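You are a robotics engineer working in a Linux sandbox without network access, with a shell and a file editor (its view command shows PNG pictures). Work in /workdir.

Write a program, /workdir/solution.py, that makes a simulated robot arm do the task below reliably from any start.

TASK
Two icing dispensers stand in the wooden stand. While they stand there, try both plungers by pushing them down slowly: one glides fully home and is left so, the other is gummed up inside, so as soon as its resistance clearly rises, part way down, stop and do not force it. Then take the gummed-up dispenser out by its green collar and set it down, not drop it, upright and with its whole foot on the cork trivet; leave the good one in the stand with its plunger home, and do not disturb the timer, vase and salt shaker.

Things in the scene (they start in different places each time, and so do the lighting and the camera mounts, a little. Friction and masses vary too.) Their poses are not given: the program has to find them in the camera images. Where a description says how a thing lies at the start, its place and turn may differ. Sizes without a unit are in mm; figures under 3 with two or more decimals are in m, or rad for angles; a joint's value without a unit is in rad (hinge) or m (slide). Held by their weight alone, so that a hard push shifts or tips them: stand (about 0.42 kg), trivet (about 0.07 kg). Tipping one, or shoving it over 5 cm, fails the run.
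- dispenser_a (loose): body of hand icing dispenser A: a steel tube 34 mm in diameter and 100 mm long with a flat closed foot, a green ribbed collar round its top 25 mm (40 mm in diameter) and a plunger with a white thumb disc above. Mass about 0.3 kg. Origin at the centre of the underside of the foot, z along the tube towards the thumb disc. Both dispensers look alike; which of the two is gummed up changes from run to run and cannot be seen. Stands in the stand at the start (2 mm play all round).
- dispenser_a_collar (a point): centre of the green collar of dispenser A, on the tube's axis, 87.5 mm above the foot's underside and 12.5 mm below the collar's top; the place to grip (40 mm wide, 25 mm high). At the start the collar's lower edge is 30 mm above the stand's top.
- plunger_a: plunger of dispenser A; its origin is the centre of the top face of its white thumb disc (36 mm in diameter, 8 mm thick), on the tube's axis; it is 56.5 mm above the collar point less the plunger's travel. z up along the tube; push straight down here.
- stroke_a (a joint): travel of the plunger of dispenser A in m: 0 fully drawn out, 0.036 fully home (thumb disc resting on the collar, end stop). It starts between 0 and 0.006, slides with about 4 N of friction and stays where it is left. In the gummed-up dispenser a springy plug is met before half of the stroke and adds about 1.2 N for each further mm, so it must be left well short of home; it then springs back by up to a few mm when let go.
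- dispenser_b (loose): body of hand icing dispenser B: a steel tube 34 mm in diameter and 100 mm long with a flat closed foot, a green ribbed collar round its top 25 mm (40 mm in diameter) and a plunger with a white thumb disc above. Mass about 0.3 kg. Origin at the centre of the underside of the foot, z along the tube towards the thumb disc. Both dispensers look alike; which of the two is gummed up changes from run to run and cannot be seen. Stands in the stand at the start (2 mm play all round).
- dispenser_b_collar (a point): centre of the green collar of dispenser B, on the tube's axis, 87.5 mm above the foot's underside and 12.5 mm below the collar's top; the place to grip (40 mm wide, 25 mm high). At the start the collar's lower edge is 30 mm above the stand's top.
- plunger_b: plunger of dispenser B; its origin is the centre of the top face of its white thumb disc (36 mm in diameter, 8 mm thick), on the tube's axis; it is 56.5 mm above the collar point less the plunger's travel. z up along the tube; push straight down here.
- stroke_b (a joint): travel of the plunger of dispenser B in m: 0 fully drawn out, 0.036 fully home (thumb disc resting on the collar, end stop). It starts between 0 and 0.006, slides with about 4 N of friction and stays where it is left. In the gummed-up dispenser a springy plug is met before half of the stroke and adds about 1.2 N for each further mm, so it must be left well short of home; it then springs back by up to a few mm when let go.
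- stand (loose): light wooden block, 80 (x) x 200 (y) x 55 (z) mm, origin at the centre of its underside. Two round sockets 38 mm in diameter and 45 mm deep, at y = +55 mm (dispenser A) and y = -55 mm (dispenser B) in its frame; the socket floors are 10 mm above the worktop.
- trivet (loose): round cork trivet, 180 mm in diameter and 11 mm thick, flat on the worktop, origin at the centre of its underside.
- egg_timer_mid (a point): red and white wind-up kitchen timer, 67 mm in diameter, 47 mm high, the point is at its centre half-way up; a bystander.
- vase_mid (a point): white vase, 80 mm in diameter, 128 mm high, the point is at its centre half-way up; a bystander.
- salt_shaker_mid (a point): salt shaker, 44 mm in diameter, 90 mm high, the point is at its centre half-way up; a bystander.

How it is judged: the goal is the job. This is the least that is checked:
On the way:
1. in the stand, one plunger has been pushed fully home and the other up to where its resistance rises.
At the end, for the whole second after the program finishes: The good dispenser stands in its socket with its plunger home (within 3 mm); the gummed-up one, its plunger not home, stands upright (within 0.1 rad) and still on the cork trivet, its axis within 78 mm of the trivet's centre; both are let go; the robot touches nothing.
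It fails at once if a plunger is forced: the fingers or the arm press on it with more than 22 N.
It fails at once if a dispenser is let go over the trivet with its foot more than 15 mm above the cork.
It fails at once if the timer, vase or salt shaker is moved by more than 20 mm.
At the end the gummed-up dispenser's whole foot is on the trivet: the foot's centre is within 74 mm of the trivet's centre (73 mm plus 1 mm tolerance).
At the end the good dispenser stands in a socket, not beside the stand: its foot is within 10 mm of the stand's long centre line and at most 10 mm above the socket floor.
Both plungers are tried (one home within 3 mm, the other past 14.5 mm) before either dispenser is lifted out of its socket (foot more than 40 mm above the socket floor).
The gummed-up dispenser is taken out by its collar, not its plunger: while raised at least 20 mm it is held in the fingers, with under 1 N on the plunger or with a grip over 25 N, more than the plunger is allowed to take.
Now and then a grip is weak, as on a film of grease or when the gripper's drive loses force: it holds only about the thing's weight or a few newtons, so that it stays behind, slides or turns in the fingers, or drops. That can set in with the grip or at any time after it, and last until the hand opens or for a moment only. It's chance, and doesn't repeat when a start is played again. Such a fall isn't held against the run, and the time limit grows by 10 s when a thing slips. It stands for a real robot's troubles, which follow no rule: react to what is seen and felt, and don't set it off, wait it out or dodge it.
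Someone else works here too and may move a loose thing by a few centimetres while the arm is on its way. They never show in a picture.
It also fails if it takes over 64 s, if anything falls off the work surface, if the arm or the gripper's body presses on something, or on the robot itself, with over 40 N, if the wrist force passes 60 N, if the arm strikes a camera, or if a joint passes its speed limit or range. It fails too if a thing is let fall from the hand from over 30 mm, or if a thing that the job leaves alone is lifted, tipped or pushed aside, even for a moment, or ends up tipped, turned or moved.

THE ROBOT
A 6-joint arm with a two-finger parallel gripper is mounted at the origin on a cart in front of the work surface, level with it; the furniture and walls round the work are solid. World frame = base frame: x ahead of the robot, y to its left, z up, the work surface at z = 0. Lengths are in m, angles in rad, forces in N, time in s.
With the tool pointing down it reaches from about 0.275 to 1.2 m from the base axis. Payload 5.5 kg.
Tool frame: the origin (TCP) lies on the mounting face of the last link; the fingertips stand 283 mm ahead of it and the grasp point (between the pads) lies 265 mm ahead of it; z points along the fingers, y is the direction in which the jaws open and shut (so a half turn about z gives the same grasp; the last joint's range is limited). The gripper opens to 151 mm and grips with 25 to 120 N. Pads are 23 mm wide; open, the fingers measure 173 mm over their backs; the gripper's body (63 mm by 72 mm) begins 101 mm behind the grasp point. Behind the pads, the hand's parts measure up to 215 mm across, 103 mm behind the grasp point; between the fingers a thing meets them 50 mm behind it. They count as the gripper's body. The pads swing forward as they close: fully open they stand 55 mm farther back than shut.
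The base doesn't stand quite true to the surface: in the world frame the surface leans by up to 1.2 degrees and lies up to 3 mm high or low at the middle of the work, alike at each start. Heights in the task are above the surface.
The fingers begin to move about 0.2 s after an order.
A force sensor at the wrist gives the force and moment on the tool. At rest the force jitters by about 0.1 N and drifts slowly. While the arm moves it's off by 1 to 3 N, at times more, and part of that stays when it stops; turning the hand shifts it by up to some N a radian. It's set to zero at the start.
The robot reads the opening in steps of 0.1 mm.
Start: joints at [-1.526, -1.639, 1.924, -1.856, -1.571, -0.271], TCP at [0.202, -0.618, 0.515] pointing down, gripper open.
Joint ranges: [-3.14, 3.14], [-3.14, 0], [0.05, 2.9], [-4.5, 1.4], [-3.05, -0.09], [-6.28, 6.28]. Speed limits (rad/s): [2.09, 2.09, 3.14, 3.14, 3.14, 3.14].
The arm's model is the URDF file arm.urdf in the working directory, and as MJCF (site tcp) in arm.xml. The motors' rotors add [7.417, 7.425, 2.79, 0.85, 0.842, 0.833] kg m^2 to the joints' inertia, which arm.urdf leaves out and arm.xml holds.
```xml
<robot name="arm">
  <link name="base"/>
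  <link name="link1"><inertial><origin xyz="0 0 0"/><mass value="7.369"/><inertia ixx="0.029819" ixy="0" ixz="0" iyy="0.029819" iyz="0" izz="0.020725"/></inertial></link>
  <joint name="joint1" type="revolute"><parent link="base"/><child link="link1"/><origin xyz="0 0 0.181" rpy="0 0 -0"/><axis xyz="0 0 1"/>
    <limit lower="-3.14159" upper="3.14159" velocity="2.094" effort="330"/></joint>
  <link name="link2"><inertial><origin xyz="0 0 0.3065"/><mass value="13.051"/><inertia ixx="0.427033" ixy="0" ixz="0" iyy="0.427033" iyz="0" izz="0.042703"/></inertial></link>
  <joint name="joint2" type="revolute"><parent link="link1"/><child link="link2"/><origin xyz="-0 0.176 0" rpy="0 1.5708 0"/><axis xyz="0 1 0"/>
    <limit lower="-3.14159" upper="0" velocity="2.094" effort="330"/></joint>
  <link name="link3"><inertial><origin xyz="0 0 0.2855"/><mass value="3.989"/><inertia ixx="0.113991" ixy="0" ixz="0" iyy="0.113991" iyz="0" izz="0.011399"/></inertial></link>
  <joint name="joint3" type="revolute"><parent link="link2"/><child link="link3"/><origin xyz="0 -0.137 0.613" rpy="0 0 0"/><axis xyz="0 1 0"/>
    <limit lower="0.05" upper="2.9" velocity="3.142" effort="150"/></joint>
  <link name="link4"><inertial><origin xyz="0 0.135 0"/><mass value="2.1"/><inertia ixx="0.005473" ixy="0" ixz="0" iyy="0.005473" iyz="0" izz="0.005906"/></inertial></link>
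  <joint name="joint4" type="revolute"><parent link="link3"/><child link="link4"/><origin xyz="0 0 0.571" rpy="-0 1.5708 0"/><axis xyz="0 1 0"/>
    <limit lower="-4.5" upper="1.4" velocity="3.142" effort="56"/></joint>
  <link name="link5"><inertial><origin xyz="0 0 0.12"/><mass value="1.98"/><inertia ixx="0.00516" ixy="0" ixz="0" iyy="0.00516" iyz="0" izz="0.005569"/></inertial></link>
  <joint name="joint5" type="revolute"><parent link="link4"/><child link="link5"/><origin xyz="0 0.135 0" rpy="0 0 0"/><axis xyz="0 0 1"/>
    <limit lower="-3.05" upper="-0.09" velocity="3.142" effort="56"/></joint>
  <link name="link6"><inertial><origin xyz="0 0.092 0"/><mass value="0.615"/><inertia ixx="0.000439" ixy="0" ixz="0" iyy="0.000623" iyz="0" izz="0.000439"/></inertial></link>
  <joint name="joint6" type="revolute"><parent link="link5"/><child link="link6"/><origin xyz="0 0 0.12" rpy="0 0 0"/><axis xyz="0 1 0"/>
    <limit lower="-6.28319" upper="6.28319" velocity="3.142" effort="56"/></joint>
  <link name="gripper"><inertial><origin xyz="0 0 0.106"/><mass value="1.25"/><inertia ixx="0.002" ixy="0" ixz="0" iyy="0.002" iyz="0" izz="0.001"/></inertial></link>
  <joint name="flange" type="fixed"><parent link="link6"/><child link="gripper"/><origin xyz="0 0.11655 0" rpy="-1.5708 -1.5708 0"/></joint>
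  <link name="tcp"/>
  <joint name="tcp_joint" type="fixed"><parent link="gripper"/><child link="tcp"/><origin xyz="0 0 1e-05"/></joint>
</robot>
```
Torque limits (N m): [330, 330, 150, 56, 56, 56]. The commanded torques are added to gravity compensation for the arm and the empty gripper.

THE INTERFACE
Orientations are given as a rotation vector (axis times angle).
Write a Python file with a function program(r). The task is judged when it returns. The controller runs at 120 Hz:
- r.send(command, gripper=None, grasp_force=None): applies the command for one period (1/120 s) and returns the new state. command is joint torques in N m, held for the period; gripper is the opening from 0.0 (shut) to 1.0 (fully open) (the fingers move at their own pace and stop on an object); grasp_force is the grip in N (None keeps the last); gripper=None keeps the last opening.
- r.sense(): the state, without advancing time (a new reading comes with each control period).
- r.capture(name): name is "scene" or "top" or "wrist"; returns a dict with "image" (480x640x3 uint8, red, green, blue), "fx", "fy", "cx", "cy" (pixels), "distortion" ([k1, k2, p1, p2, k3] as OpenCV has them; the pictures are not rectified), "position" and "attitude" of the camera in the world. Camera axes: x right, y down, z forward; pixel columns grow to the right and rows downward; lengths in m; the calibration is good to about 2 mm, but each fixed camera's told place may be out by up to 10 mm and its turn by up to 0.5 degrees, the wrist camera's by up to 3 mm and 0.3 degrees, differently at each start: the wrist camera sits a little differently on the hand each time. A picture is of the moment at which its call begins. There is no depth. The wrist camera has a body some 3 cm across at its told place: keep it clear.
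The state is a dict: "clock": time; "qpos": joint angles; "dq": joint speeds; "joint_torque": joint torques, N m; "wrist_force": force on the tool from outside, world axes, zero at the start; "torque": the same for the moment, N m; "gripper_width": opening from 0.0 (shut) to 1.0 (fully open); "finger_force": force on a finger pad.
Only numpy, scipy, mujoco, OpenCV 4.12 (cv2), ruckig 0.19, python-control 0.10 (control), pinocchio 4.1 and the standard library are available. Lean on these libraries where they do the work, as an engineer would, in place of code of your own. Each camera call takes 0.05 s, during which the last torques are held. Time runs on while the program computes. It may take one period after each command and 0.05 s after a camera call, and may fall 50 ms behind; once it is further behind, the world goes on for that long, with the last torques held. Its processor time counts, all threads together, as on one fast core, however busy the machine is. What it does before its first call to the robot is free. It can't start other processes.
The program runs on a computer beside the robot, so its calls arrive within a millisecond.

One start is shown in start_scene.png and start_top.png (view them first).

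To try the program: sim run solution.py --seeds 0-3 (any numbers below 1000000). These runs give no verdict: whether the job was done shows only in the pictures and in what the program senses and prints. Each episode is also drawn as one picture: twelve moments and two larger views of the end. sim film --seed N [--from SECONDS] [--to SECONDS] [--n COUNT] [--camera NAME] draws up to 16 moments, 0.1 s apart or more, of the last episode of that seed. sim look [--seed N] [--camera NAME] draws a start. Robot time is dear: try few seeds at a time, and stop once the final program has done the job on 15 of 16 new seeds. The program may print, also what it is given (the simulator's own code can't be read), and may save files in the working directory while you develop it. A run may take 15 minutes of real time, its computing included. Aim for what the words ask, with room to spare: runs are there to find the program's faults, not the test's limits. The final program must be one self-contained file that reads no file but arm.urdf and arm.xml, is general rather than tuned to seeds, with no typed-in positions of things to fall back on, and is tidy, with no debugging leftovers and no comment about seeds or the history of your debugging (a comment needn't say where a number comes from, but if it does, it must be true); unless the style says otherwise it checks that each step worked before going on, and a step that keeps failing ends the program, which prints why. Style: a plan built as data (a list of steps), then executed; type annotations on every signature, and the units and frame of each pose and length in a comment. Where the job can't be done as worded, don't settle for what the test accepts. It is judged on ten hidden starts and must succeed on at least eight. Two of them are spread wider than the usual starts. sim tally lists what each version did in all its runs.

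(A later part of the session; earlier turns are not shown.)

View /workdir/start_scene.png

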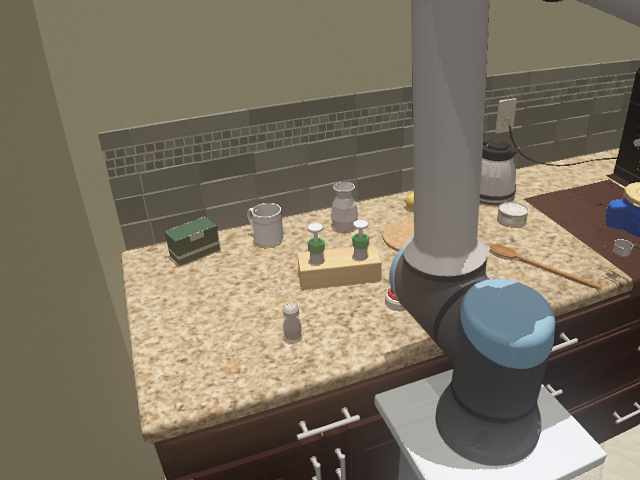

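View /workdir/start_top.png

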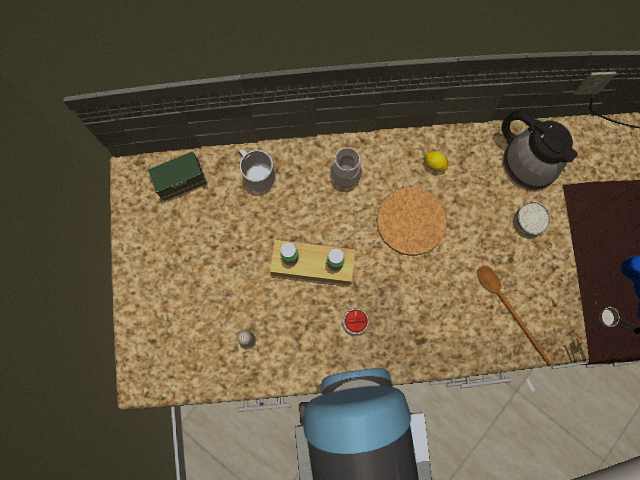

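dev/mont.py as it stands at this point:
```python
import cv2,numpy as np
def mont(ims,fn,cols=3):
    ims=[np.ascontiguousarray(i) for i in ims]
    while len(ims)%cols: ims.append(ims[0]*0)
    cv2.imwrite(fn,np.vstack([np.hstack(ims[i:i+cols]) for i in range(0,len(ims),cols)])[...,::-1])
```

```bash
cd /workdir; cat > solution.py <<'E'
"""Try both icing dispensers, then stand the gummed-up one on the trivet.

Units are m, rad, N and s throughout. Points, directions and forces are in the world
frame (x ahead of the robot, y to its left, z up) unless a comment says otherwise.
A hand pose is a `tip` (world position of the fingertips' centre, were they shut) and
a `rot` (matrix whose columns are the tool axes in the world: x to the wrist camera,
y along the jaws, z along the fingers).
"""
from collections import Counter, deque
from dataclasses import dataclass, field
from functools import partial
from typing import Any, Callable, Optional

import cv2
import mujoco
import numpy as np
from ruckig import InputParameter, Ruckig, Trajectory
from scipy.interpolate import CubicSpline
from scipy.spatial.transform import Rotation

Array = np.ndarray
Guard = Callable[[], bool]
UP = np.array([0.0, 0.0, 1.0])

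# Robot.
PERIOD = 1 / 120                 # s
STIFFNESS, DAMPING = 900.0, 50.0  # 1/s^2 and 1/s, on the joint errors
JOINT_SPEEDS = 0.6 * np.array([2.09, 2.09, 3.14, 3.14, 3.14, 3.14])  # rad/s, in use
JOINT_BRAKING = 4.0              # rad/s^2
TIP_AHEAD = 0.283                # m, shut fingertips along tool z from the TCP
PADS_BEHIND = 0.021              # m, pad centres behind the tip when closed on a collar
FULL_OPENING = 0.151             # m
GRIP_OPENING = 0.037             # m, squeezes a collar but cannot pinch a thumb disc
GRIP_FORCE = 50.0                # N

# Things; sizes in m, heights in m above the worktop.
DISC_RADIUS = 0.018
COLLAR_RADIUS = 0.020
COLLAR_ABOVE_FOOT = 0.0875
DISC_ABOVE_COLLAR = 0.0565       # plunger fully drawn out
STROKE = 0.036
SOCKET_FLOOR = 0.010
SOCKET_SPACING = 0.110
STAND_HEIGHT = 0.055
TRIVET_RADIUS = 0.090
TRIVET_HEIGHT = 0.011
DISC_OUT = SOCKET_FLOOR + COLLAR_ABOVE_FOOT + DISC_ABOVE_COLLAR
DISC_HOME = DISC_OUT - STROKE
SURFACE_DOUBT = 0.008            # how far the worktop may lie above or below z = 0

# Method.
WORK_MIDDLE = np.array([0.55, 0.0, 0.0])  # m, centre of the square that is searched
WORK_REACH = 0.50                # m, half the side of that square
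VIEW_HEIGHT = 0.24               # m, tip height for wide wrist views
VIEW_OFFSET = 0.04               # m along tool -x, so that the fingers hide nothing
CARRY_HEIGHT = 0.235             # m, collar height at which the foot clears the vase
GLIDE_FORCE = 4.0                # N, a plunger's friction until it has been measured
CLEAR_RISE = 5.0                 # N over the friction, at which a push stops
ON_TRIVET = 0.060                # m, farthest accepted foot centre from the trivet's
LEAN = np.pi / 4                 # rad from upright, of a hand that raises a fallen thing
DISC_SCORE, TRIVET_SCORE = 0.42, 0.42  # least rim scores that count as a sighting


class StepFailed(Exception):
    """A step did not work; the message says why."""


def unit(vector: Array) -> Array:
    return vector / np.linalg.norm(vector)


def flat(vector: Array) -> Array:
    """The horizontal part of a vector."""
    return vector * np.array([1.0, 1.0, 0.0])


def at_height(point: Array, z: float) -> Array:
    return flat(point) + z * UP


def apart(a: Array, b: Array) -> float:
    """Horizontal distance in m."""
    return float(np.linalg.norm(flat(a - b)))


def hand_rot(camera_side: Array, fingers: Array = -UP) -> Array:
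    """Tool axes with z along `fingers` and x as near as may be to `camera_side`."""
    jaws = unit(np.cross(fingers, camera_side))
    return np.column_stack([np.cross(jaws, fingers), jaws, fingers])


def facing_robot(direction: Array, place: Array) -> Array:
    """The level direction or its opposite, whichever points to the base from `place`."""
    return unit(flat(direction)) * (-1.0 if flat(direction) @ place > 0 else 1.0)


# ---------------------------------------------------------------------------- vision

class Picture:
    """One camera image with its calibration."""

    def __init__(self, shot: dict[str, Any]) -> None:
        self.image = shot["image"]
        self.position = np.asarray(shot["position"])  # m, world
        self.rot = Rotation.from_rotvec(shot["attitude"]).as_matrix()  # camera to world
        self.matrix = np.array([[shot["fx"], 0, shot["cx"]], [0, shot["fy"], shot["cy"]], [0, 0, 1.0]])
        self.distortion = np.asarray(shot["distortion"])

    def along_ray(self, point: Array, z: float) -> Array:
        """Where the line of sight through `point` meets the height z."""
        ray = point - self.position
        return self.position + ray * (z - self.position[2]) / ray[2]


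class PlanView:
    """A picture redrawn to scale on the level plane through `centre`; columns run along
    world x and rows along world y. `half` (half the side) and `cell` are in m."""

    def __init__(self, picture: Picture, centre: Array, half: float, cell: float) -> None:
        cells = round(half / cell)
        self.cell = cell
        self.corner = centre - cells * cell * np.array([1.0, 1.0, 0.0])  # m, world
        to_ray = picture.rot.T @ np.column_stack([cell * np.eye(3)[:, :2], self.corner - picture.position])
        maps = cv2.initUndistortRectifyMap(picture.matrix, picture.distortion, np.linalg.inv(to_ray),
                                           np.eye(3), (2 * cells + 1,) * 2, cv2.CV_32FC1)
        self.image = cv2.remap(picture.image, *maps, cv2.INTER_LINEAR)

    def world(self, column: float, row: float) -> Array:
        return self.corner + self.cell * np.array([column, row, 0.0])

    def colours(self, blur: float) -> tuple[Array, ...]:
        """Red, green and blue planes, smoothed by `blur` cells."""
        return cv2.split(cv2.GaussianBlur(self.image.astype(np.float32), (0, 0), blur))

    def colourfulness(self) -> Array:
        """Low on white or steel, lit or shaded; high on wood, cork, granite and collars."""
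        red, green, blue = self.colours(0.8)
        high, low = cv2.max(cv2.max(red, green), blue), cv2.min(cv2.min(red, green), blue)
        return (high - low) / (high + 100)

    def green(self) -> Array:
        """1 where the colour is that of a collar, else 0."""
        return cv2.inRange(cv2.cvtColor(self.image, cv2.COLOR_RGB2HSV), (42, 100, 25), (85, 255, 255)) // 255

    def rim_score(self, level: Array, radius: float, soft: float, seen: Optional[Array] = None) -> Array:
        """For each cell, how evenly `level` rises outwards across a circle of `radius` (m)
        about it, from -1 to 1. Slopes under `soft` a cell count little, unseen cells not at all."""
        slope_x, slope_y = (cv2.Sobel(level, cv2.CV_32F, *order, scale=1 / 8) for order in ((1, 0), (0, 1)))
        weight = (1.0 if seen is None else seen) / (cv2.magnitude(slope_x, slope_y) + soft)
        reach = round(radius / self.cell) + 3
        y, x = np.mgrid[-reach:reach + 1, -reach:reach + 1].astype(np.float32)
        distance = np.hypot(x, y) + 1e-6
        ring = np.exp(-0.5 * (distance - radius / self.cell) ** 2)
        ring /= ring.sum()
        score = (cv2.filter2D(slope_x * weight, -1, ring * x / distance)
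                 + cv2.filter2D(slope_y * weight, -1, ring * y / distance))
        return score if seen is None else score / np.maximum(cv2.filter2D(seen, -1, ring), 0.5)

    def peaks(self, score: Array, margin: float, count: int) -> list[tuple[float, Array]]:
        """The best (score, world point) pairs lying more than `margin` (m) inside the view."""
        edge = round(margin / self.cell)
        inner = score[edge:-edge, edge:-edge].copy()
        found = []
        for _ in range(count):
            _, best, _, (column, row) = cv2.minMaxLoc(inner)
            near = score[row + edge - 2:row + edge + 3, column + edge - 2:column + edge + 3]
            weights = np.maximum(near - 0.8 * best, 0) + 1e-9
            shift = np.array([weights.sum(0), weights.sum(1)]) @ np.arange(-2, 3) / weights.sum()
            found.append((best, self.world(column + edge + shift[0], row + edge + shift[1])))
            cv2.circle(inner, (column, row), edge, 0, -1)
        return found


def find_discs(pictures: list[Picture], guess: Array, reach: float, count: int = 1,
               cell: float = 0.001) -> list[tuple[float, Array]]:
    """(score, centre) of level thumb discs at the height of `guess` and within `reach` (m)
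    of it: pale circles with green close by."""
    margin = DISC_RADIUS + 4 * cell
    scores = []
    for picture in pictures:
        view = PlanView(picture, guess, reach + margin, cell)
        side = round(4 * DISC_RADIUS / cell)
        green_share = cv2.blur(view.green().astype(np.float32), (side, side))
        scores.append(view.rim_score(view.colourfulness(), DISC_RADIUS, 0.015) * (green_share > 0.01))
    return view.peaks(np.mean(scores, axis=0), margin, count)


def sweep_disc(pictures: list[Picture], guesses: list[Array], reach: float) -> tuple[float, Array]:
    """The best (score, centre) of a thumb disc near any of the guesses."""
    return max((find_discs(pictures, guess, reach)[0] for guess in guesses), key=lambda found: found[0])


def find_pair(right: list[tuple[float, Array]], left: list[tuple[float, Array]], line: Array) -> list[Array]:
    """The two sightings that suit the stand's sockets, the second lying along `line` from the first."""
    pairs = [(a_score + b_score, [a, b]) for a_score, a in right for b_score, b in left
             if min(a_score, b_score) > DISC_SCORE and abs(apart(a, b) - SOCKET_SPACING) < 0.012
             and (b - a) @ line >= 0]
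    if not pairs:
        raise StepFailed("no two thumb discs are seen a socket spacing apart")
    return max(pairs, key=lambda pair: pair[0])[1]


def find_trivet(picture: Picture, guess: Array, reach: float) -> Optional[Array]:
    """Centre of the trivet's top within `reach` (m) of `guess`: a circle redder than the worktop."""
    margin = TRIVET_RADIUS + 0.012
    view = PlanView(picture, guess, reach + margin, 0.003)
    red, green, _ = view.colours(1.5)
    redness = np.log((red + 8) / (green + 8))
    seen = cv2.erode((redness > 0.03).astype(np.float32), np.ones((5, 5), np.uint8))
    score, centre = view.peaks(view.rim_score(-redness, TRIVET_RADIUS, 0.01, seen), margin, 1)[0]
    return centre if score > TRIVET_SCORE else None


def find_wall(picture: Picture) -> float:
    """World x in m at which the warm-coloured worktop ends at the back wall."""
    view = PlanView(picture, WORK_MIDDLE, WORK_REACH, 0.01)
    red, green, _ = view.colours(1.0)
    share = (red > 1.08 * green + 3).mean(axis=0)
    return float(view.world(np.flatnonzero(share > 0.5 * share.max())[-1], 0)[0])


def find_collar(picture: Picture, guess: Array, reach: float, other: Array) -> Optional[Array]:
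    """Centre, on the plane through `guess`, of the collar-sized green patch nearest to it,
    leaving out the collar that stands at `other`."""
    view = PlanView(picture, guess, reach, 0.002)
    patches = cv2.morphologyEx(view.green(), cv2.MORPH_CLOSE, np.ones((3, 3), np.uint8))
    _, _, stats, centres = cv2.connectedComponentsWithStats(patches)
    areas = stats[1:, cv2.CC_STAT_AREA] * view.cell ** 2  # m^2
    points = [view.world(*centre) for centre, area in zip(centres[1:], areas) if 1.5e-4 < area < 2.6e-3]
    points = [point for point in points if apart(picture.along_ray(point, other[2]), other) > 0.025]
    return min(points, key=partial(apart, guess), default=None)


def triangulate(pictures: list[Picture], points: list[Array]) -> Array:
    """The point nearest to each picture's line of sight through its own point."""
    rays = [unit(point - picture.position) for picture, point in zip(pictures, points)]
    across = [np.eye(3) - np.outer(ray, ray) for ray in rays]
    return np.linalg.solve(sum(across), sum(a @ picture.position for a, picture in zip(across, pictures)))


def find_lying_axis(pictures: list[Picture], collar: Array) -> Array:
    """Level direction from foot to thumb disc of the dispenser that lies with its collar
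    at `collar`: its tube is a grey bar between more colourful flanks."""
    half, cell = 0.10, 0.001  # m
    level = np.mean([PlanView(picture, collar, half, cell).colourfulness() for picture in pictures], axis=0)
    angles = np.radians(np.arange(360.0))[:, None, None]
    along = np.linspace(0.020, 0.080, 25)[None, :, None]  # m from the collar towards the foot

    def strip(offsets: Array) -> Array:
        x = -along * np.cos(angles) - offsets * np.sin(angles)
        y = -along * np.sin(angles) + offsets * np.cos(angles)
        return level[np.rint((y + half) / cell).astype(int), np.rint((x + half) / cell).astype(int)].mean(axis=2)

    flank = np.linspace(0.019, 0.025, 4)  # m from the axis
    contrast = ((strip(flank) + strip(-flank)) / 2 - strip(np.linspace(-0.015, 0.015, 13))).mean(axis=1)
    if contrast.max() < 0.04:
        raise StepFailed("no steel tube is seen at the collar")
    angle = angles.ravel()[contrast.argmax()]
    return np.array([np.cos(angle), np.sin(angle), 0.0])


# ------------------------------------------------------------------------------- arm

class Arm:
    """Computed-torque control of the arm along straight hand paths, with its sensors."""

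    def __init__(self, robot: Any) -> None:
        self.model = mujoco.MjModel.from_xml_path("arm.xml")
        self.model.opt.gravity[:] = 0  # the robot compensates gravity itself
        self.data = mujoco.MjData(self.model)
        self.robot = robot
        self.state = robot.sense()
        self.q = np.array(self.state["qpos"])  # rad, commanded
        self.dq = np.zeros(6)                  # rad/s, commanded
        self.opening = FULL_OPENING            # m, commanded
        self.forces = deque([self.state["wrist_force"]], maxlen=30)  # N, world
        self.torques = deque(maxlen=18)        # N m

    def forward(self, q: Array) -> tuple[Array, Array]:
        """The hand pose (tip, rot) at joint angles q."""
        self.data.qpos[:] = q
        mujoco.mj_kinematics(self.model, self.data)
        rot = self.data.site_xmat[0].reshape(3, 3).copy()
        return self.data.site_xpos[0] + TIP_AHEAD * rot[:, 2], rot

    def inverse(self, tip: Array, rot: Array, q: Array) -> Array:
        """Joint angles near q for a hand pose."""
        jacobian = np.zeros((6, 6))
        for _ in range(20):
            now_tip, now_rot = self.forward(q)
            error = np.r_[tip - now_tip, Rotation.from_matrix(rot @ now_rot.T).as_rotvec()]
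            if np.abs(error).max() < 1e-6:
                low, high = self.model.jnt_range.T
                if np.all((q > low + 0.1) & (q < high - 0.1)):
                    return q
                break
            mujoco.mj_comPos(self.model, self.data)
            mujoco.mj_jac(self.model, self.data, jacobian[:3], jacobian[3:], now_tip, self.model.site_bodyid[0])
            change = np.linalg.solve(jacobian, error)
            q = q + change * min(1.0, 0.3 / np.abs(change).max())
        raise StepFailed(f"the hand cannot reach {np.round(tip, 3)}")

    @property
    def tip(self) -> Array:
        return self.forward(self.q)[0]

    @property
    def rot(self) -> Array:
        return self.forward(self.q)[1]

    @property
    def width(self) -> float:
        """Measured opening in m."""
        return self.state["gripper_width"] * FULL_OPENING

    def force(self, samples: int = 3) -> Array:
        """Mean of the latest wrist force readings."""
        return np.mean(list(self.forces)[-samples:], axis=0)

    def send(self, torque: Array) -> None:
        self.state = self.robot.send(torque, gripper=self.opening / FULL_OPENING, grasp_force=GRIP_FORCE)
        self.forces.append(self.state["wrist_force"])
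        self.torques.append(torque)

    def track(self, q: Array) -> None:
        """Spend one period on going to joint angles q."""
        dq = (q - self.q) / PERIOD
        self.data.qpos[:], self.data.qvel[:] = self.state["qpos"], self.state["dq"]
        mujoco.mj_forward(self.model, self.data)
        acceleration = ((dq - self.dq) / PERIOD + STIFFNESS * (self.q - self.state["qpos"])
                        + DAMPING * ((dq + self.dq) / 2 - self.state["dq"]))
        torque = np.zeros(6)
        mujoco.mj_mulM(self.model, self.data, torque, acceleration)
        self.send(torque + self.data.qfrc_bias)
        self.q, self.dq = q, dq

    def wait(self, seconds: float) -> None:
        for _ in range(round(seconds / PERIOD)):
            self.track(self.q)

    def settle(self) -> None:
        """Stand still and leave on a steady torque, which is held while the program thinks."""
        self.wait(0.2)
        self.send(np.mean(self.torques, axis=0))

    def resting_force(self) -> Array:
        self.wait(0.2)
        return self.force(18)

    def look(self, camera: str = "wrist") -> Picture:
        self.settle()
        return Picture(self.robot.capture(camera))

    def brake(self) -> None:
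        start = self.dq
        periods = int(np.abs(start).max() / (JOINT_BRAKING * PERIOD)) + 1
        for share in np.linspace(1.0, 0.0, periods + 1)[1:]:
            self.track(self.q + share * start * PERIOD)

    def joint_path(self, tip: Array, rot: Array) -> tuple[Array, float, float]:
        """Joint angles at even steps along the straight way to a pose, its length and its turn."""
        start, start_rot = self.forward(self.q)
        turn = Rotation.from_matrix(rot @ start_rot.T).as_rotvec()
        length, angle = float(np.linalg.norm(tip - start)), float(np.linalg.norm(turn))
        knots = [self.q]
        for share in np.linspace(0, 1, 3 + int(length / 0.08 + angle / 0.4))[1:]:
            knot_rot = Rotation.from_rotvec(share * turn).as_matrix() @ start_rot
            knots.append(self.inverse(start + share * (tip - start), knot_rot, knots[-1]))
        return np.array(knots), length, angle

    def move(self, tip: Array, rot: Optional[Array] = None, speed: float = 0.3, gain: float = 1.0,
             until: Optional[Guard] = None) -> bool:
        """Go straight to a pose at up to `speed` (m/s) and `gain` (m/s^2).
        Returns True if `until` came true and stopped the move."""
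        knots, length, angle = self.joint_path(tip, self.rot if rot is None else rot)
        path = CubicSpline(np.linspace(0, 1, len(knots)), knots)
        extent = max(length, 0.25 * angle, 1e-4)  # m; a radian of turn counts as 0.25 m
        joint_rates = np.abs(np.diff(knots, axis=0)).max(axis=0) * (len(knots) - 1)
        timing, limits = Trajectory(1), InputParameter(1)
        limits.current_position, limits.target_position = [0.0], [1.0]
        limits.max_velocity = [1 / max(extent / speed, (joint_rates / JOINT_SPEEDS).max())]
        limits.max_acceleration, limits.max_jerk = [gain / extent], [8 * gain / extent]
        Ruckig(1).calculate(limits, timing)
        for time in np.arange(PERIOD, timing.duration + 2 * PERIOD, PERIOD):
            self.track(path(timing.at_time(min(time, timing.duration))[0][0]))
            if until is not None and until():
                self.brake()
                return True
        return False

    def pushed(self, limit: float) -> Guard:
        """A guard that fires when the wrist force has changed by `limit` (N) from what it is now."""
        rest = self.force(12)
        return lambda: bool(np.linalg.norm(self.force() - rest) > limit)

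    def relax(self) -> None:
        """Stop pressing: take the arm's present place as the commanded one."""
        self.q, self.dq = np.array(self.state["qpos"]), np.zeros(6)

    def set_opening(self, opening: float) -> None:
        """Move the empty or emptying fingers to `opening` (m) and wait until they are there."""
        self.opening = opening
        for _ in range(round(2.0 / PERIOD)):
            if abs(self.width - opening) < 0.002:
                return
            self.track(self.q)
        raise StepFailed("the fingers do not follow")

    def empty(self) -> bool:
        """Whether the closed fingers have nothing between them."""
        return self.state["finger_force"] < 0.3 and self.width < GRIP_OPENING + 0.0006


# ------------------------------------------------------------------------------ steps

@dataclass
class Plunger:
    disc: Array                     # m, world: centre of the thumb disc's top
    touched: Optional[float] = None  # m, world z of the disc when first touched
    stopped: float = 0.0            # m, world z of the disc where the push ended


@dataclass
class Job:
    """What is known so far. All points are in m and, like the directions, in the world frame."""
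    arm: Arm
    plungers: list[Plunger] = field(default_factory=list)
    trivet: Array = field(default_factory=UP.copy)       # centre of its top
    wall: float = 0.0                                    # x of the back wall
    good_collar: Array = field(default_factory=UP.copy)  # centre of the good one's collar
    collar: Array = field(default_factory=UP.copy)       # centre of the gummed-up one's collar
    axis: Array = field(default_factory=UP.copy)         # from its foot to its disc
    disc_gap: float = 0.0                                # from its collar's centre to its disc's top
    located: bool = False                                # whether collar and axis can be trusted
    collar_in_hand: Array = field(default_factory=UP.copy)  # m, tool axes, from the tip
    axis_in_hand: Array = field(default_factory=UP.copy)    # tool axes
    empty_force: Array = field(default_factory=UP.copy)  # N, wrist force before gripping

    @property
    def upright(self) -> bool:
        return self.axis[2] > 0.9

    @property
    def disc(self) -> Array:
        return self.collar + self.disc_gap * self.axis

    def stand_rot(self) -> Array:
        """Hand straight down, jaws along the stand, camera on the robot's side."""
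        first, second = (plunger.disc for plunger in self.plungers)
        return hand_rot(facing_robot(np.cross(second - first, UP), first))

    def move_collar(self, collar: Array, rot: Optional[Array] = None, speed: float = 0.2,
                    limit: float = 15.0) -> None:
        """Carry the held collar gently to a point, failing on a force over `limit` (N) or a loss."""
        arm = self.arm
        rot = arm.rot if rot is None else rot
        blocked = arm.pushed(limit)
        stopped = arm.move(collar - rot @ self.collar_in_hand, rot, speed, 0.5, lambda: arm.empty() or blocked())
        self.note_hold()
        if stopped:
            raise StepFailed("the dispenser met something on its way")

    def note_hold(self) -> None:
        """Update the dispenser's pose from the hand's, and fail if it has gone."""
        self.collar = self.arm.tip + self.arm.rot @ self.collar_in_hand
        self.axis = self.arm.rot @ self.axis_in_hand
        if self.arm.empty():
            raise StepFailed("the dispenser slipped out of the fingers")

    def measure_slide(self, picture: Picture) -> float:
        """See how far (m) a dispenser held from above has slid down the fingers, and allow for it."""
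        if self.axis_in_hand[2] > -0.9:
            return 0.0
        guesses = [self.disc - drop * UP for drop in np.arange(-0.003, 0.031, 0.003)]
        score, disc = sweep_disc([picture], guesses, 0.001)
        slide = self.disc[2] - disc[2] if score > 0.3 else 0.0
        self.collar_in_hand = self.collar_in_hand + slide * UP
        self.note_hold()
        return slide

    def see_trivet(self, picture: Picture) -> bool:
        centre = find_trivet(picture, self.trivet, 0.08)
        if centre is not None:
            self.trivet = centre
        return centre is not None


def view_pose(point: Array, rot: Array, height: float) -> tuple[Array, Array]:
    """Hand pose, tip at `height` (m), from which the wrist camera sees `point` clear of the fingers."""
    return at_height(point, height) - VIEW_OFFSET * rot[:, 0], rot


def survey(job: Job) -> None:
    """Find the dispensers, the trivet and the wall from above."""
    picture = job.arm.look("top")
    discs = find_discs([picture], at_height(WORK_MIDDLE, DISC_OUT - 0.003), WORK_REACH, 6, cell=0.002)
    job.plungers = [Plunger(disc) for disc in find_pair(discs, discs, np.array([0.0, 1.0, 0.0]))]
    trivet = find_trivet(picture, at_height(WORK_MIDDLE, TRIVET_HEIGHT), WORK_REACH)
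    if trivet is None:
        raise StepFailed("the trivet is not seen")
    job.trivet, job.wall = trivet, find_wall(picture)


def see_plungers(job: Job) -> None:
    """Update both thumb discs from the wrist camera."""
    picture = job.arm.look()
    first, second = job.plungers
    sightings = [find_discs([picture], plunger.disc, 0.08, 3) for plunger in job.plungers]
    first.disc, second.disc = find_pair(*sightings, second.disc - first.disc)


def view_stand(job: Job) -> None:
    """Bring the shut fingers over the stand and look at it."""
    arm = job.arm
    arm.opening = 0.0
    if arm.tip[2] < VIEW_HEIGHT - 0.03:
        arm.move(at_height(arm.tip, VIEW_HEIGHT))
    middle = np.mean([plunger.disc for plunger in job.plungers], axis=0)
    arm.move(*view_pose(middle, job.stand_rot(), VIEW_HEIGHT), speed=0.5)
    arm.set_opening(0.0)
    see_plungers(job)


def push_plunger(arm: Arm, plunger: Plunger) -> None:
    """Push slowly down until the force clearly rises over the plunger's friction, then let go."""
    rest = arm.resting_force()
    start = arm.tip
    strayed = arm.pushed(13.0)
    if not arm.move(at_height(start, min(plunger.disc[2] - SURFACE_DOUBT - 0.004, DISC_OUT - 0.016)), speed=0.012,
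                    until=lambda: arm.force()[2] - rest[2] > GLIDE_FORCE / 2 or strayed()):
        raise StepFailed("the fingers found no thumb disc")
    touch = arm.tip[2]
    if plunger.touched is None:
        plunger.touched = touch
    glide = []  # N, over the first mm of travel, where no plug can be

    def resists() -> bool:
        push = arm.force(2)[2] - rest[2]
        if 0.0005 < plunger.touched - arm.tip[2] < 0.004:
            glide.append(push)
        friction = min(np.mean(glide), 1.5 * GLIDE_FORCE) if len(glide) > 10 else GLIDE_FORCE
        return push > friction + CLEAR_RISE or strayed()

    near_home = plunger.touched - STROKE + 0.008  # m; a plunger starts up to 6 mm down
    stopped = touch > near_home and arm.move(at_height(start, near_home), speed=0.012, until=resists)
    stopped = stopped or arm.move(at_height(start, near_home - 0.012), speed=0.006, until=resists)
    arm.relax()
    plunger.stopped = arm.tip[2]
    plunger.disc = arm.tip
    sideways = np.linalg.norm(flat(arm.force() - rest))
    arm.move(arm.tip + 0.008 * UP, speed=0.03)
    if not stopped or sideways > 6.0:
        raise StepFailed("the fingers slid off the thumb disc")


def try_plunger(job: Job, index: int) -> None:
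    """Line the fingertips up on one thumb disc and push it."""
    arm, plunger = job.arm, job.plungers[index]
    clear = DISC_OUT + SURFACE_DOUBT + 0.003  # m, tip height above any thumb disc
    arm.move(*view_pose(plunger.disc, job.stand_rot(), clear + 0.01))
    see_plungers(job)
    arm.move(at_height(plunger.disc, clear))
    if find_discs([arm.look()], plunger.disc, 0.004)[0][0] < 0.25:
        raise StepFailed("the thumb disc is no longer under the fingers")
    push_plunger(arm, plunger)
    arm.move(at_height(arm.tip, clear + 0.01))


def compare_plungers(job: Job) -> None:
    """Tell the two apart: one must have gone home and the other have stopped well short."""
    good, gummed = sorted(job.plungers, key=lambda plunger: plunger.stopped)
    good_travel, gummed_travel = (plunger.touched - plunger.stopped for plunger in (good, gummed))
    short = gummed.stopped - good.stopped
    print(f"plunger travels: {good_travel * 1e3:.1f} mm and {gummed_travel * 1e3:.1f} mm, "
          f"the second stopping {short * 1e3:.1f} mm higher")
    if good_travel < STROKE - 0.008 or not 0.006 < short < 0.024:
        raise StepFailed("the pushes do not show one good and one gummed-up plunger")
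    collar_height = good.stopped - (DISC_ABOVE_COLLAR - STROKE)
    job.good_collar = at_height(good.disc, collar_height)
    job.collar, job.axis, job.located = at_height(gummed.disc, collar_height), UP, True
    job.disc_gap = gummed.stopped + 0.001 - collar_height  # it springs back a little
    job.trivet = at_height(job.trivet, collar_height - COLLAR_ABOVE_FOOT - SOCKET_FLOOR + TRIVET_HEIGHT)


def search_collar(job: Job) -> Array:
    """Roughly where the gummed-up dispenser's collar is, by the wrist camera or else the top one."""
    arm = job.arm
    guess = at_height(job.collar, STAND_HEIGHT)
    arm.move(*view_pose(guess, hand_rot(-flat(guess)), VIEW_HEIGHT + 0.04))
    collar = find_collar(arm.look(), guess, 0.25, job.good_collar)
    if collar is None:
        aside = Rotation.from_rotvec(-1.0 * UP).apply(at_height(WORK_MIDDLE, VIEW_HEIGHT + 0.06))
        arm.move(aside, speed=0.5)
        collar = find_collar(arm.look("top"), guess, WORK_REACH, job.good_collar)
    if collar is None:
        raise StepFailed("the gummed-up dispenser is not seen")
    return collar


def locate(job: Job) -> None:
    """If the dispenser is not where the program put or found it, find it, standing or lying."""
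    arm = job.arm
    if job.located:
        return
    if arm.opening == GRIP_OPENING and not arm.empty():
        lower_and_release(job)
    arm.opening = 0.09
    arm.move(at_height(arm.tip, max(arm.tip[2], VIEW_HEIGHT)))
    guess = search_collar(job)
    tip, rot = view_pose(guess, hand_rot(-flat(guess)), VIEW_HEIGHT - 0.03)
    pictures = []
    for side in (-0.05, 0.05):  # m along the jaws, for two views
        arm.move(tip + side * rot[:, 1], rot, speed=0.5)
        pictures.append(arm.look())
    points = [find_collar(picture, guess, 0.10, job.good_collar) for picture in pictures]
    if any(point is None for point in points):
        job.collar = guess
        raise StepFailed("the collar is not seen from close by")
    collar = triangulate(pictures, points)
    rises = job.disc_gap + np.arange(-0.016, 0.017, 0.004)  # m from the green patch to a disc
    score, disc = sweep_disc(pictures, [collar + rise * UP for rise in rises], 0.02)
    if score > DISC_SCORE:
        _, disc = sweep_disc(pictures, [disc + rise * UP for rise in (-0.002, 0.0, 0.002)], 0.003)
        job.collar, job.axis = disc - job.disc_gap * UP, UP
    else:
        job.collar, job.axis = collar, find_lying_axis(pictures, collar)
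    job.located = True
    print(f"dispenser found {'standing' if job.upright else 'lying'}, collar at {np.round(job.collar, 3)}")


def has_room(job: Job, collar: Array, rot: Array) -> bool:
    """Whether a leaning hand at `collar` keeps clear of the wall, the base and the good dispenser."""
    wrist = collar - 0.38 * rot[:, 2]  # m, about where the wrist joints are
    hand = [collar - behind * rot[:, 2] for behind in (0.05, 0.10, 0.15, 0.20)]
    return (wrist[0] < job.wall - 0.15 and np.linalg.norm(flat(wrist)) > 0.36
            and all(np.linalg.norm(point - job.good_collar) > 0.11 for point in hand))


def choose_rot(job: Job, tip: Array, rots: list[Array]) -> Array:
    """Of several hand attitudes at `tip`, the reachable one nearest to the present attitude."""
    present = job.arm.rot
    for rot in sorted(rots, key=lambda rot: -np.trace(rot @ present.T)):
        try:
            job.arm.joint_path(tip, rot)
        except StepFailed:
            continue
        return rot
    raise StepFailed("there is no room for the hand")


def reach_standing(job: Job) -> None:
    """Put the open fingers round the collar from above, checking its place on the way down."""
    arm = job.arm
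    to_good = flat(job.good_collar - job.collar)
    distance = np.linalg.norm(to_good)
    side = to_good if distance < 0.095 else np.cross(to_good, UP) if distance < 0.125 else job.collar
    rot = hand_rot(facing_robot(side, job.collar))
    job.collar_in_hand, job.axis_in_hand = (0.004 - PADS_BEHIND) * UP, -UP
    arm.opening = 0.09
    arm.move(at_height(job.collar, max(arm.tip[2], job.disc[2] + 0.03)), rot)
    arm.set_opening(0.09)
    stages = ((job.disc_gap, 0.05), (-job.collar_in_hand[2] * -1.0, 0.05), (job.collar_in_hand[2], 0.012))
    for height, reach in stages[:1] + stages[2:]:
        pass
    tip_heights = (job.disc[2] + 0.002, job.collar[2] + job.collar_in_hand[2])  # m
    for tip_height in tip_heights:
        see_disc(job, 0.05)
        if apart(arm.tip, job.collar) > 0.003:
            arm.move(at_height(job.collar, arm.tip[2]), speed=0.1, until=arm.pushed(6.0))
        if arm.move(at_height(job.collar, tip_height), speed=0.06, until=arm.pushed(5.0)):
            raise StepFailed("the fingers met something on the way down")
    see_disc(job, 0.012)
    arm.move(at_height(job.collar, tip_heights[-1]), speed=0.05)


def see_disc(job: Job, reach: float) -> None:
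    """Update a standing dispenser's place from its thumb disc, sought within `reach` (m)."""
    score, disc = find_discs([job.arm.look()], job.disc, reach)[0]
    if score < DISC_SCORE:
        raise StepFailed("the dispenser is not where it was")
    job.good_collar = job.good_collar + (flat(disc - job.disc) if apart(disc, job.good_collar) < 0.16 else 0)
    job.collar = disc - job.disc_gap * UP


def reach_lying(job: Job) -> None:
    """Put the open fingers round a lying dispenser's collar: leaning over its plunger, so that
    it can be stood up, or, without room for that, from above, so that it can be laid elsewhere."""
    arm = job.arm
    leaning = hand_rot(-job.axis, -np.cos(LEAN) * UP - np.sin(LEAN) * job.axis)
    rots = [leaning] if has_room(job, job.collar, leaning) else [hand_rot(job.axis), hand_rot(-job.axis)]
    rot = choose_rot(job, at_height(job.collar, VIEW_HEIGHT - 0.05), rots)
    job.collar_in_hand, job.axis_in_hand = (0.010 - PADS_BEHIND) * UP, rot.T @ job.axis
    arm.opening = 0.065
    arm.move(at_height(job.collar, VIEW_HEIGHT - 0.05), rot, speed=0.4)
    arm.move(job.collar - rot @ job.collar_in_hand + 0.06 * UP, speed=0.15, until=arm.pushed(10.0))
    seen = find_collar(arm.look(), job.collar, 0.06, job.good_collar)
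    if seen is None or apart(seen, job.collar) > 0.02:
        raise StepFailed("the dispenser has rolled on")
    tip = job.collar - rot @ job.collar_in_hand
    if arm.move(tip, speed=0.04, until=arm.pushed(5.0)):
        if arm.tip[2] > tip[2] + 0.008:
            raise StepFailed("the fingers met something on the way down")
        arm.move(arm.tip + 0.004 * UP)
        job.collar_in_hand = rot.T @ (job.collar - arm.tip)


def grip(job: Job) -> None:
    """Close the fingers on the collar, giving way to the forces that this sets up."""
    arm = job.arm
    job.located = False
    (reach_standing if job.upright else reach_lying)(job)
    job.empty_force = arm.resting_force()
    arm.opening = GRIP_OPENING
    tip, rot = arm.forward(arm.q)
    for _ in range(round(0.85 / PERIOD)):
        push = arm.force() - job.empty_force
        if np.linalg.norm(push) > 1.5:
            tip = tip + np.clip(0.001 * push, -0.01, 0.01) * PERIOD  # yields 1 mm/s for each N
        arm.track(arm.inverse(tip, rot, arm.q))
    arm.brake()
    if arm.state["finger_force"] < GRIP_FORCE / 2 or abs(arm.width - 2 * COLLAR_RADIUS) > 0.004:
        arm.set_opening(0.07)
        raise StepFailed("the fingers have no firm hold on the collar")


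def lift(job: Job) -> None:
    """Raise the dispenser a little, check that it came along, and take it to carrying height."""
    job.move_collar(job.collar + 0.02 * UP, speed=0.06)
    slide = job.measure_slide(job.arm.look())
    weight = (job.empty_force - job.arm.force(18))[2]
    if slide > 0.005 or weight < 1.0:
        raise StepFailed(f"the grip is weak: {slide * 1e3:.0f} mm of slide, {weight:.1f} N carried")
    job.move_collar(at_height(job.collar, max(CARRY_HEIGHT, job.collar[2])))
    if job.measure_slide(job.arm.look()) > 0.005:
        job.move_collar(at_height(job.collar, CARRY_HEIGHT))


def carry(job: Job) -> None:
    """Take the dispenser over the trivet, upright if the grip allows, else lying in a better direction."""
    over = at_height(job.trivet, CARRY_HEIGHT)
    rot = job.arm.rot
    if not job.upright:
        sides = [np.array([np.cos(angle), np.sin(angle), 0.0]) for angle in np.radians(np.arange(0, 360, 15))]
        leans = [hand_rot(side, -np.sin(LEAN) * UP - np.cos(LEAN) * side) for side in sides]
        if job.axis_in_hand[2] < -0.3:
            collar = job.trivet + COLLAR_ABOVE_FOOT * UP
            rots = [lean @ np.diag([-1.0, -1.0, 1.0]) @ np.diag([-1.0, -1.0, 1.0]) for lean in leans if has_room(job, collar, lean)]
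        else:
            rots = [hand_rot(side * np.sign(job.axis_in_hand[0])) for side, lean in zip(sides, leans)
                    if all(has_room(job, job.trivet + shift, lean) for shift in 0.03 * np.array(sides[::6]))]
        rot = choose_rot(job, over, rots)
    job.move_collar(over, rot)


def lower_and_release(job: Job) -> None:
    """Lower the held dispenser slowly until something bears its weight, and only then let go."""
    arm = job.arm
    rest = arm.resting_force()
    weight = (job.empty_force - rest)[2]
    if job.collar[2] > CARRY_HEIGHT - 0.06 or weight > 1.0:
        floor = job.collar[2] - (COLLAR_ABOVE_FOOT if job.upright else COLLAR_RADIUS) + 2 * SURFACE_DOUBT
        if not arm.move(arm.tip - floor * UP, speed=0.02, until=lambda: arm.empty() or arm.force()[2] > rest[2] + 2.3):
            raise StepFailed("nothing bears the dispenser")
        arm.relax()
    job.note_hold()
    arm.set_opening(0.07)


def set_down(job: Job) -> None:
    """Lower the dispenser onto the middle of the trivet, following the trivet if it is moved."""
    arm = job.arm
    rest = COLLAR_ABOVE_FOOT * UP if job.upright else COLLAR_RADIUS * UP + 0.02 * job.axis  # m, trivet to collar
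    for _ in range(3):
        picture = arm.look()
        job.measure_slide(picture)
        job.see_trivet(picture)
        above = job.trivet + rest + 0.04 * UP
        if np.linalg.norm(above - job.collar) < 0.008:
            break
        if apart(above, job.collar) > 0.015:
            job.move_collar(at_height(above, max(above[2], job.collar[2])))
        job.move_collar(above, speed=0.12)
    lower_and_release(job)


def withdraw(job: Job) -> None:
    """Draw the open fingers away, and check that the dispenser stands well inside the trivet."""
    arm = job.arm
    arm.move(arm.tip - 0.07 * arm.rot[:, 2], speed=0.15)
    arm.move(at_height(arm.tip, VIEW_HEIGHT))
    if not job.upright:
        raise StepFailed("the dispenser is on the trivet but has still to be stood up")
    rot = arm.rot if arm.rot[2, 2] < -0.99 else hand_rot(-flat(job.collar))
    arm.move(*view_pose(job.collar, rot, VIEW_HEIGHT), speed=0.4)
    picture = arm.look()
    score, disc = sweep_disc([picture], [job.disc + rise * UP for rise in (-0.005, 0.0, 0.005)], 0.04)
    if score < DISC_SCORE or not job.see_trivet(picture):
        raise StepFailed("the dispenser is not seen standing on the trivet")
    if apart(disc, job.trivet) > ON_TRIVET:
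        raise StepFailed("the dispenser stands too near the trivet's edge")
    print(f"the gummed-up dispenser stands {apart(disc, job.trivet) * 1e3:.0f} mm from the trivet's centre")


# ------------------------------------------------------------------------------- plan

@dataclass(frozen=True)
class Step:
    name: str
    action: Callable[[Job], None]
    resume: str     # the step to go on from when this one fails
    tries: int = 3  # failures of this step that end the program


PLAN = [
    Step("survey", survey, "survey"),
    Step("view stand", view_stand, "view stand"),
    Step("try first plunger", partial(try_plunger, index=0), "view stand"),
    Step("try second plunger", partial(try_plunger, index=1), "view stand"),
    Step("compare plungers", compare_plungers, "view stand", tries=2),
    Step("locate", locate, "locate"),
    Step("grip", grip, "locate", tries=4),
    Step("lift", lift, "locate", tries=4),
    Step("carry", carry, "locate"),
    Step("set down", set_down, "locate"),
    Step("withdraw", withdraw, "locate"),
]


def program(r: Any) -> None:
    job = Job(Arm(r))
    names = [step.name for step in PLAN]
    failures: Counter[str] = Counter()
    index = 0
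    while index < len(PLAN):
        step = PLAN[index]
        try:
            step.action(job)
            index += 1
        except StepFailed as reason:
            failures[step.name] += 1
            print(f"{job.arm.state['clock']:.1f} s, {step.name}: {reason}")
            if failures[step.name] >= step.tries:
                print(f"giving up: '{step.name}' keeps failing")
                job.arm.settle()
                return
            index = names.index(step.resume)
    job.arm.settle()
    print("done")
E
python3 - <<'E'
s=open('/workdir/solution.py').read()
a=s.index("    stages = ((job"); b=s.index("    tip_heights = (")
s=s[:a]+s[b:]
s=s.replace("lean @ np.diag([-1.0, -1.0, 1.0]) @ np.diag([-1.0, -1.0, 1.0]) for lean","lean for lean")
open('/workdir/solution.py','w').write(s)
E
cat > dev/wrap.py <<'E'

import pickle, os, time as _t
_prog=program
class _Rec:
    def __init__(s,r): s.r=r; s.log=[]; s.caps=[]; s.tag=''
    def sense(s): return s.r.sense()
    def send(s,t,gripper=None,grasp_force=None):
        st=s.r.send(t,gripper=gripper,grasp_force=grasp_force); s.log.append((st,s.tag,gripper)); return st
    def capture(s,n):
        c=s.r.capture(n); s.caps.append((s.log[-1][0]['clock'],s.tag,n,c)); return c
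def program(r):
    R=_Rec(r)
    def tagged(st):
        def f(job):
            R.tag=st.name; R.job=job; st.action(job)
        return Step(st.name,f,st.resume,st.tries)
    PLAN[:]=[tagged(s) for s in PLAN]
    try: _prog(R)
    finally:
        n=len(os.listdir('dev/logs')); fn=f'dev/logs/{n}_{os.getpid()}.pkl'; print('log',fn,'wall',round(R.job.wall,3))
        pickle.dump((R.log,R.caps),open(fn,'wb'))
E
mkdir -p dev/logs
cat > dev/run.sh <<'E'
#!/bin/bash
cd /workdir; cat solution.py $2 dev/wrap.py > dev/cur.py; sim run dev/cur.py --seeds $1
E
chmod +x dev/run.sh
cat > dev/show.py <<'E'
import pickle,sys,glob,mujoco;sys.path.insert(0,'/workdir/dev');from mont import *
import matplotlib; matplotlib.use('Agg'); import matplotlib.pyplot as plt
m=mujoco.MjModel.from_xml_path('/workdir/arm.xml');d=mujoco.MjData(m)
def tip(q):
    d.qpos[:]=q;mujoco.mj_kinematics(m,d);return d.site_xpos[0]+.283*d.site_xmat[0].reshape(3,3)[:,2]
def load(n): return pickle.load(open(glob.glob(f'/workdir/dev/logs/{n}_*')[0],'rb'))
if __name__=='__main__':
    l,c=load(sys.argv[1]); t0=float(sys.argv[2]) if len(sys.argv)>2 else 0; t1=float(sys.argv[3]) if len(sys.argv)>3 else 99
    l=[x for x in l if t0<=x[0]['clock']<=t1]; g=lambda k:np.array([x[0][k] for x in l]); t=g('clock')
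    f,a=plt.subplots(3,1,figsize=(16,10),sharex=True)
    a[0].plot(t,g('wrist_force'));a[1].plot(t,[tip(q)[2]*1e3 for q in g('qpos')]);a[2].plot(t,g('gripper_width')*151);a[2].plot(t,g('finger_force'))
    for i in range(1,len(l)):
        if l[i][1]!=l[i-1][1]: a[1].axvline(t[i],c='r');a[1].text(t[i],50,l[i][1],rotation=90)
    for x in a:x.grid()
    plt.tight_layout();plt.savefig('/workdir/pics/p.png')
    ims=[cv2.putText(cv2.resize(x[3]['image'],(480,360),interpolation=cv2.INTER_AREA),f'{x[0]:.1f} {x[1]}',(5,350),0,.7,(255,255,0),2) for x in c if t0<=x[0]<=t1]
    mont(ims,'/workdir/pics/m.png',4)
E
dev/run.sh 0-1; python3 dev/show.py 0
```

View /workdir/pics/p.png

```text
seed 0: ran (35.1 s, 0.28 s of it while the program computed)
  peaks (forces smoothed over 0.04 s; joint_speed as a share of its limit): {'wrist_N': 8.38, 'joint_speed': 0.6}
  printed:
    plunger travels: 29.9 mm and 16.0 mm, the second stopping 16.7 mm higher
    the gummed-up dispenser stands 1 mm from the trivet's centre
    done
    log dev/logs/1_1291.pkl wall 0.89
seed 1: ran (34.45 s, 0.35 s of it while the program computed)
  peaks (forces smoothed over 0.04 s; joint_speed as a share of its limit): {'wrist_N': 8.18, 'joint_speed': 0.6}
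  printed:
    plunger travels: 31.6 mm and 14.9 mm, the second stopping 19.2 mm higher
    the gummed-up dispenser stands 2 mm from the trivet's centre
    done
    log dev/logs/0_1292.pkl wall 0.89
seed 0 drawn, picture: /workdir/pics/film_5_0.png
seed 1 drawn, picture: /workdir/pics/film_5_1.png
2 run
```

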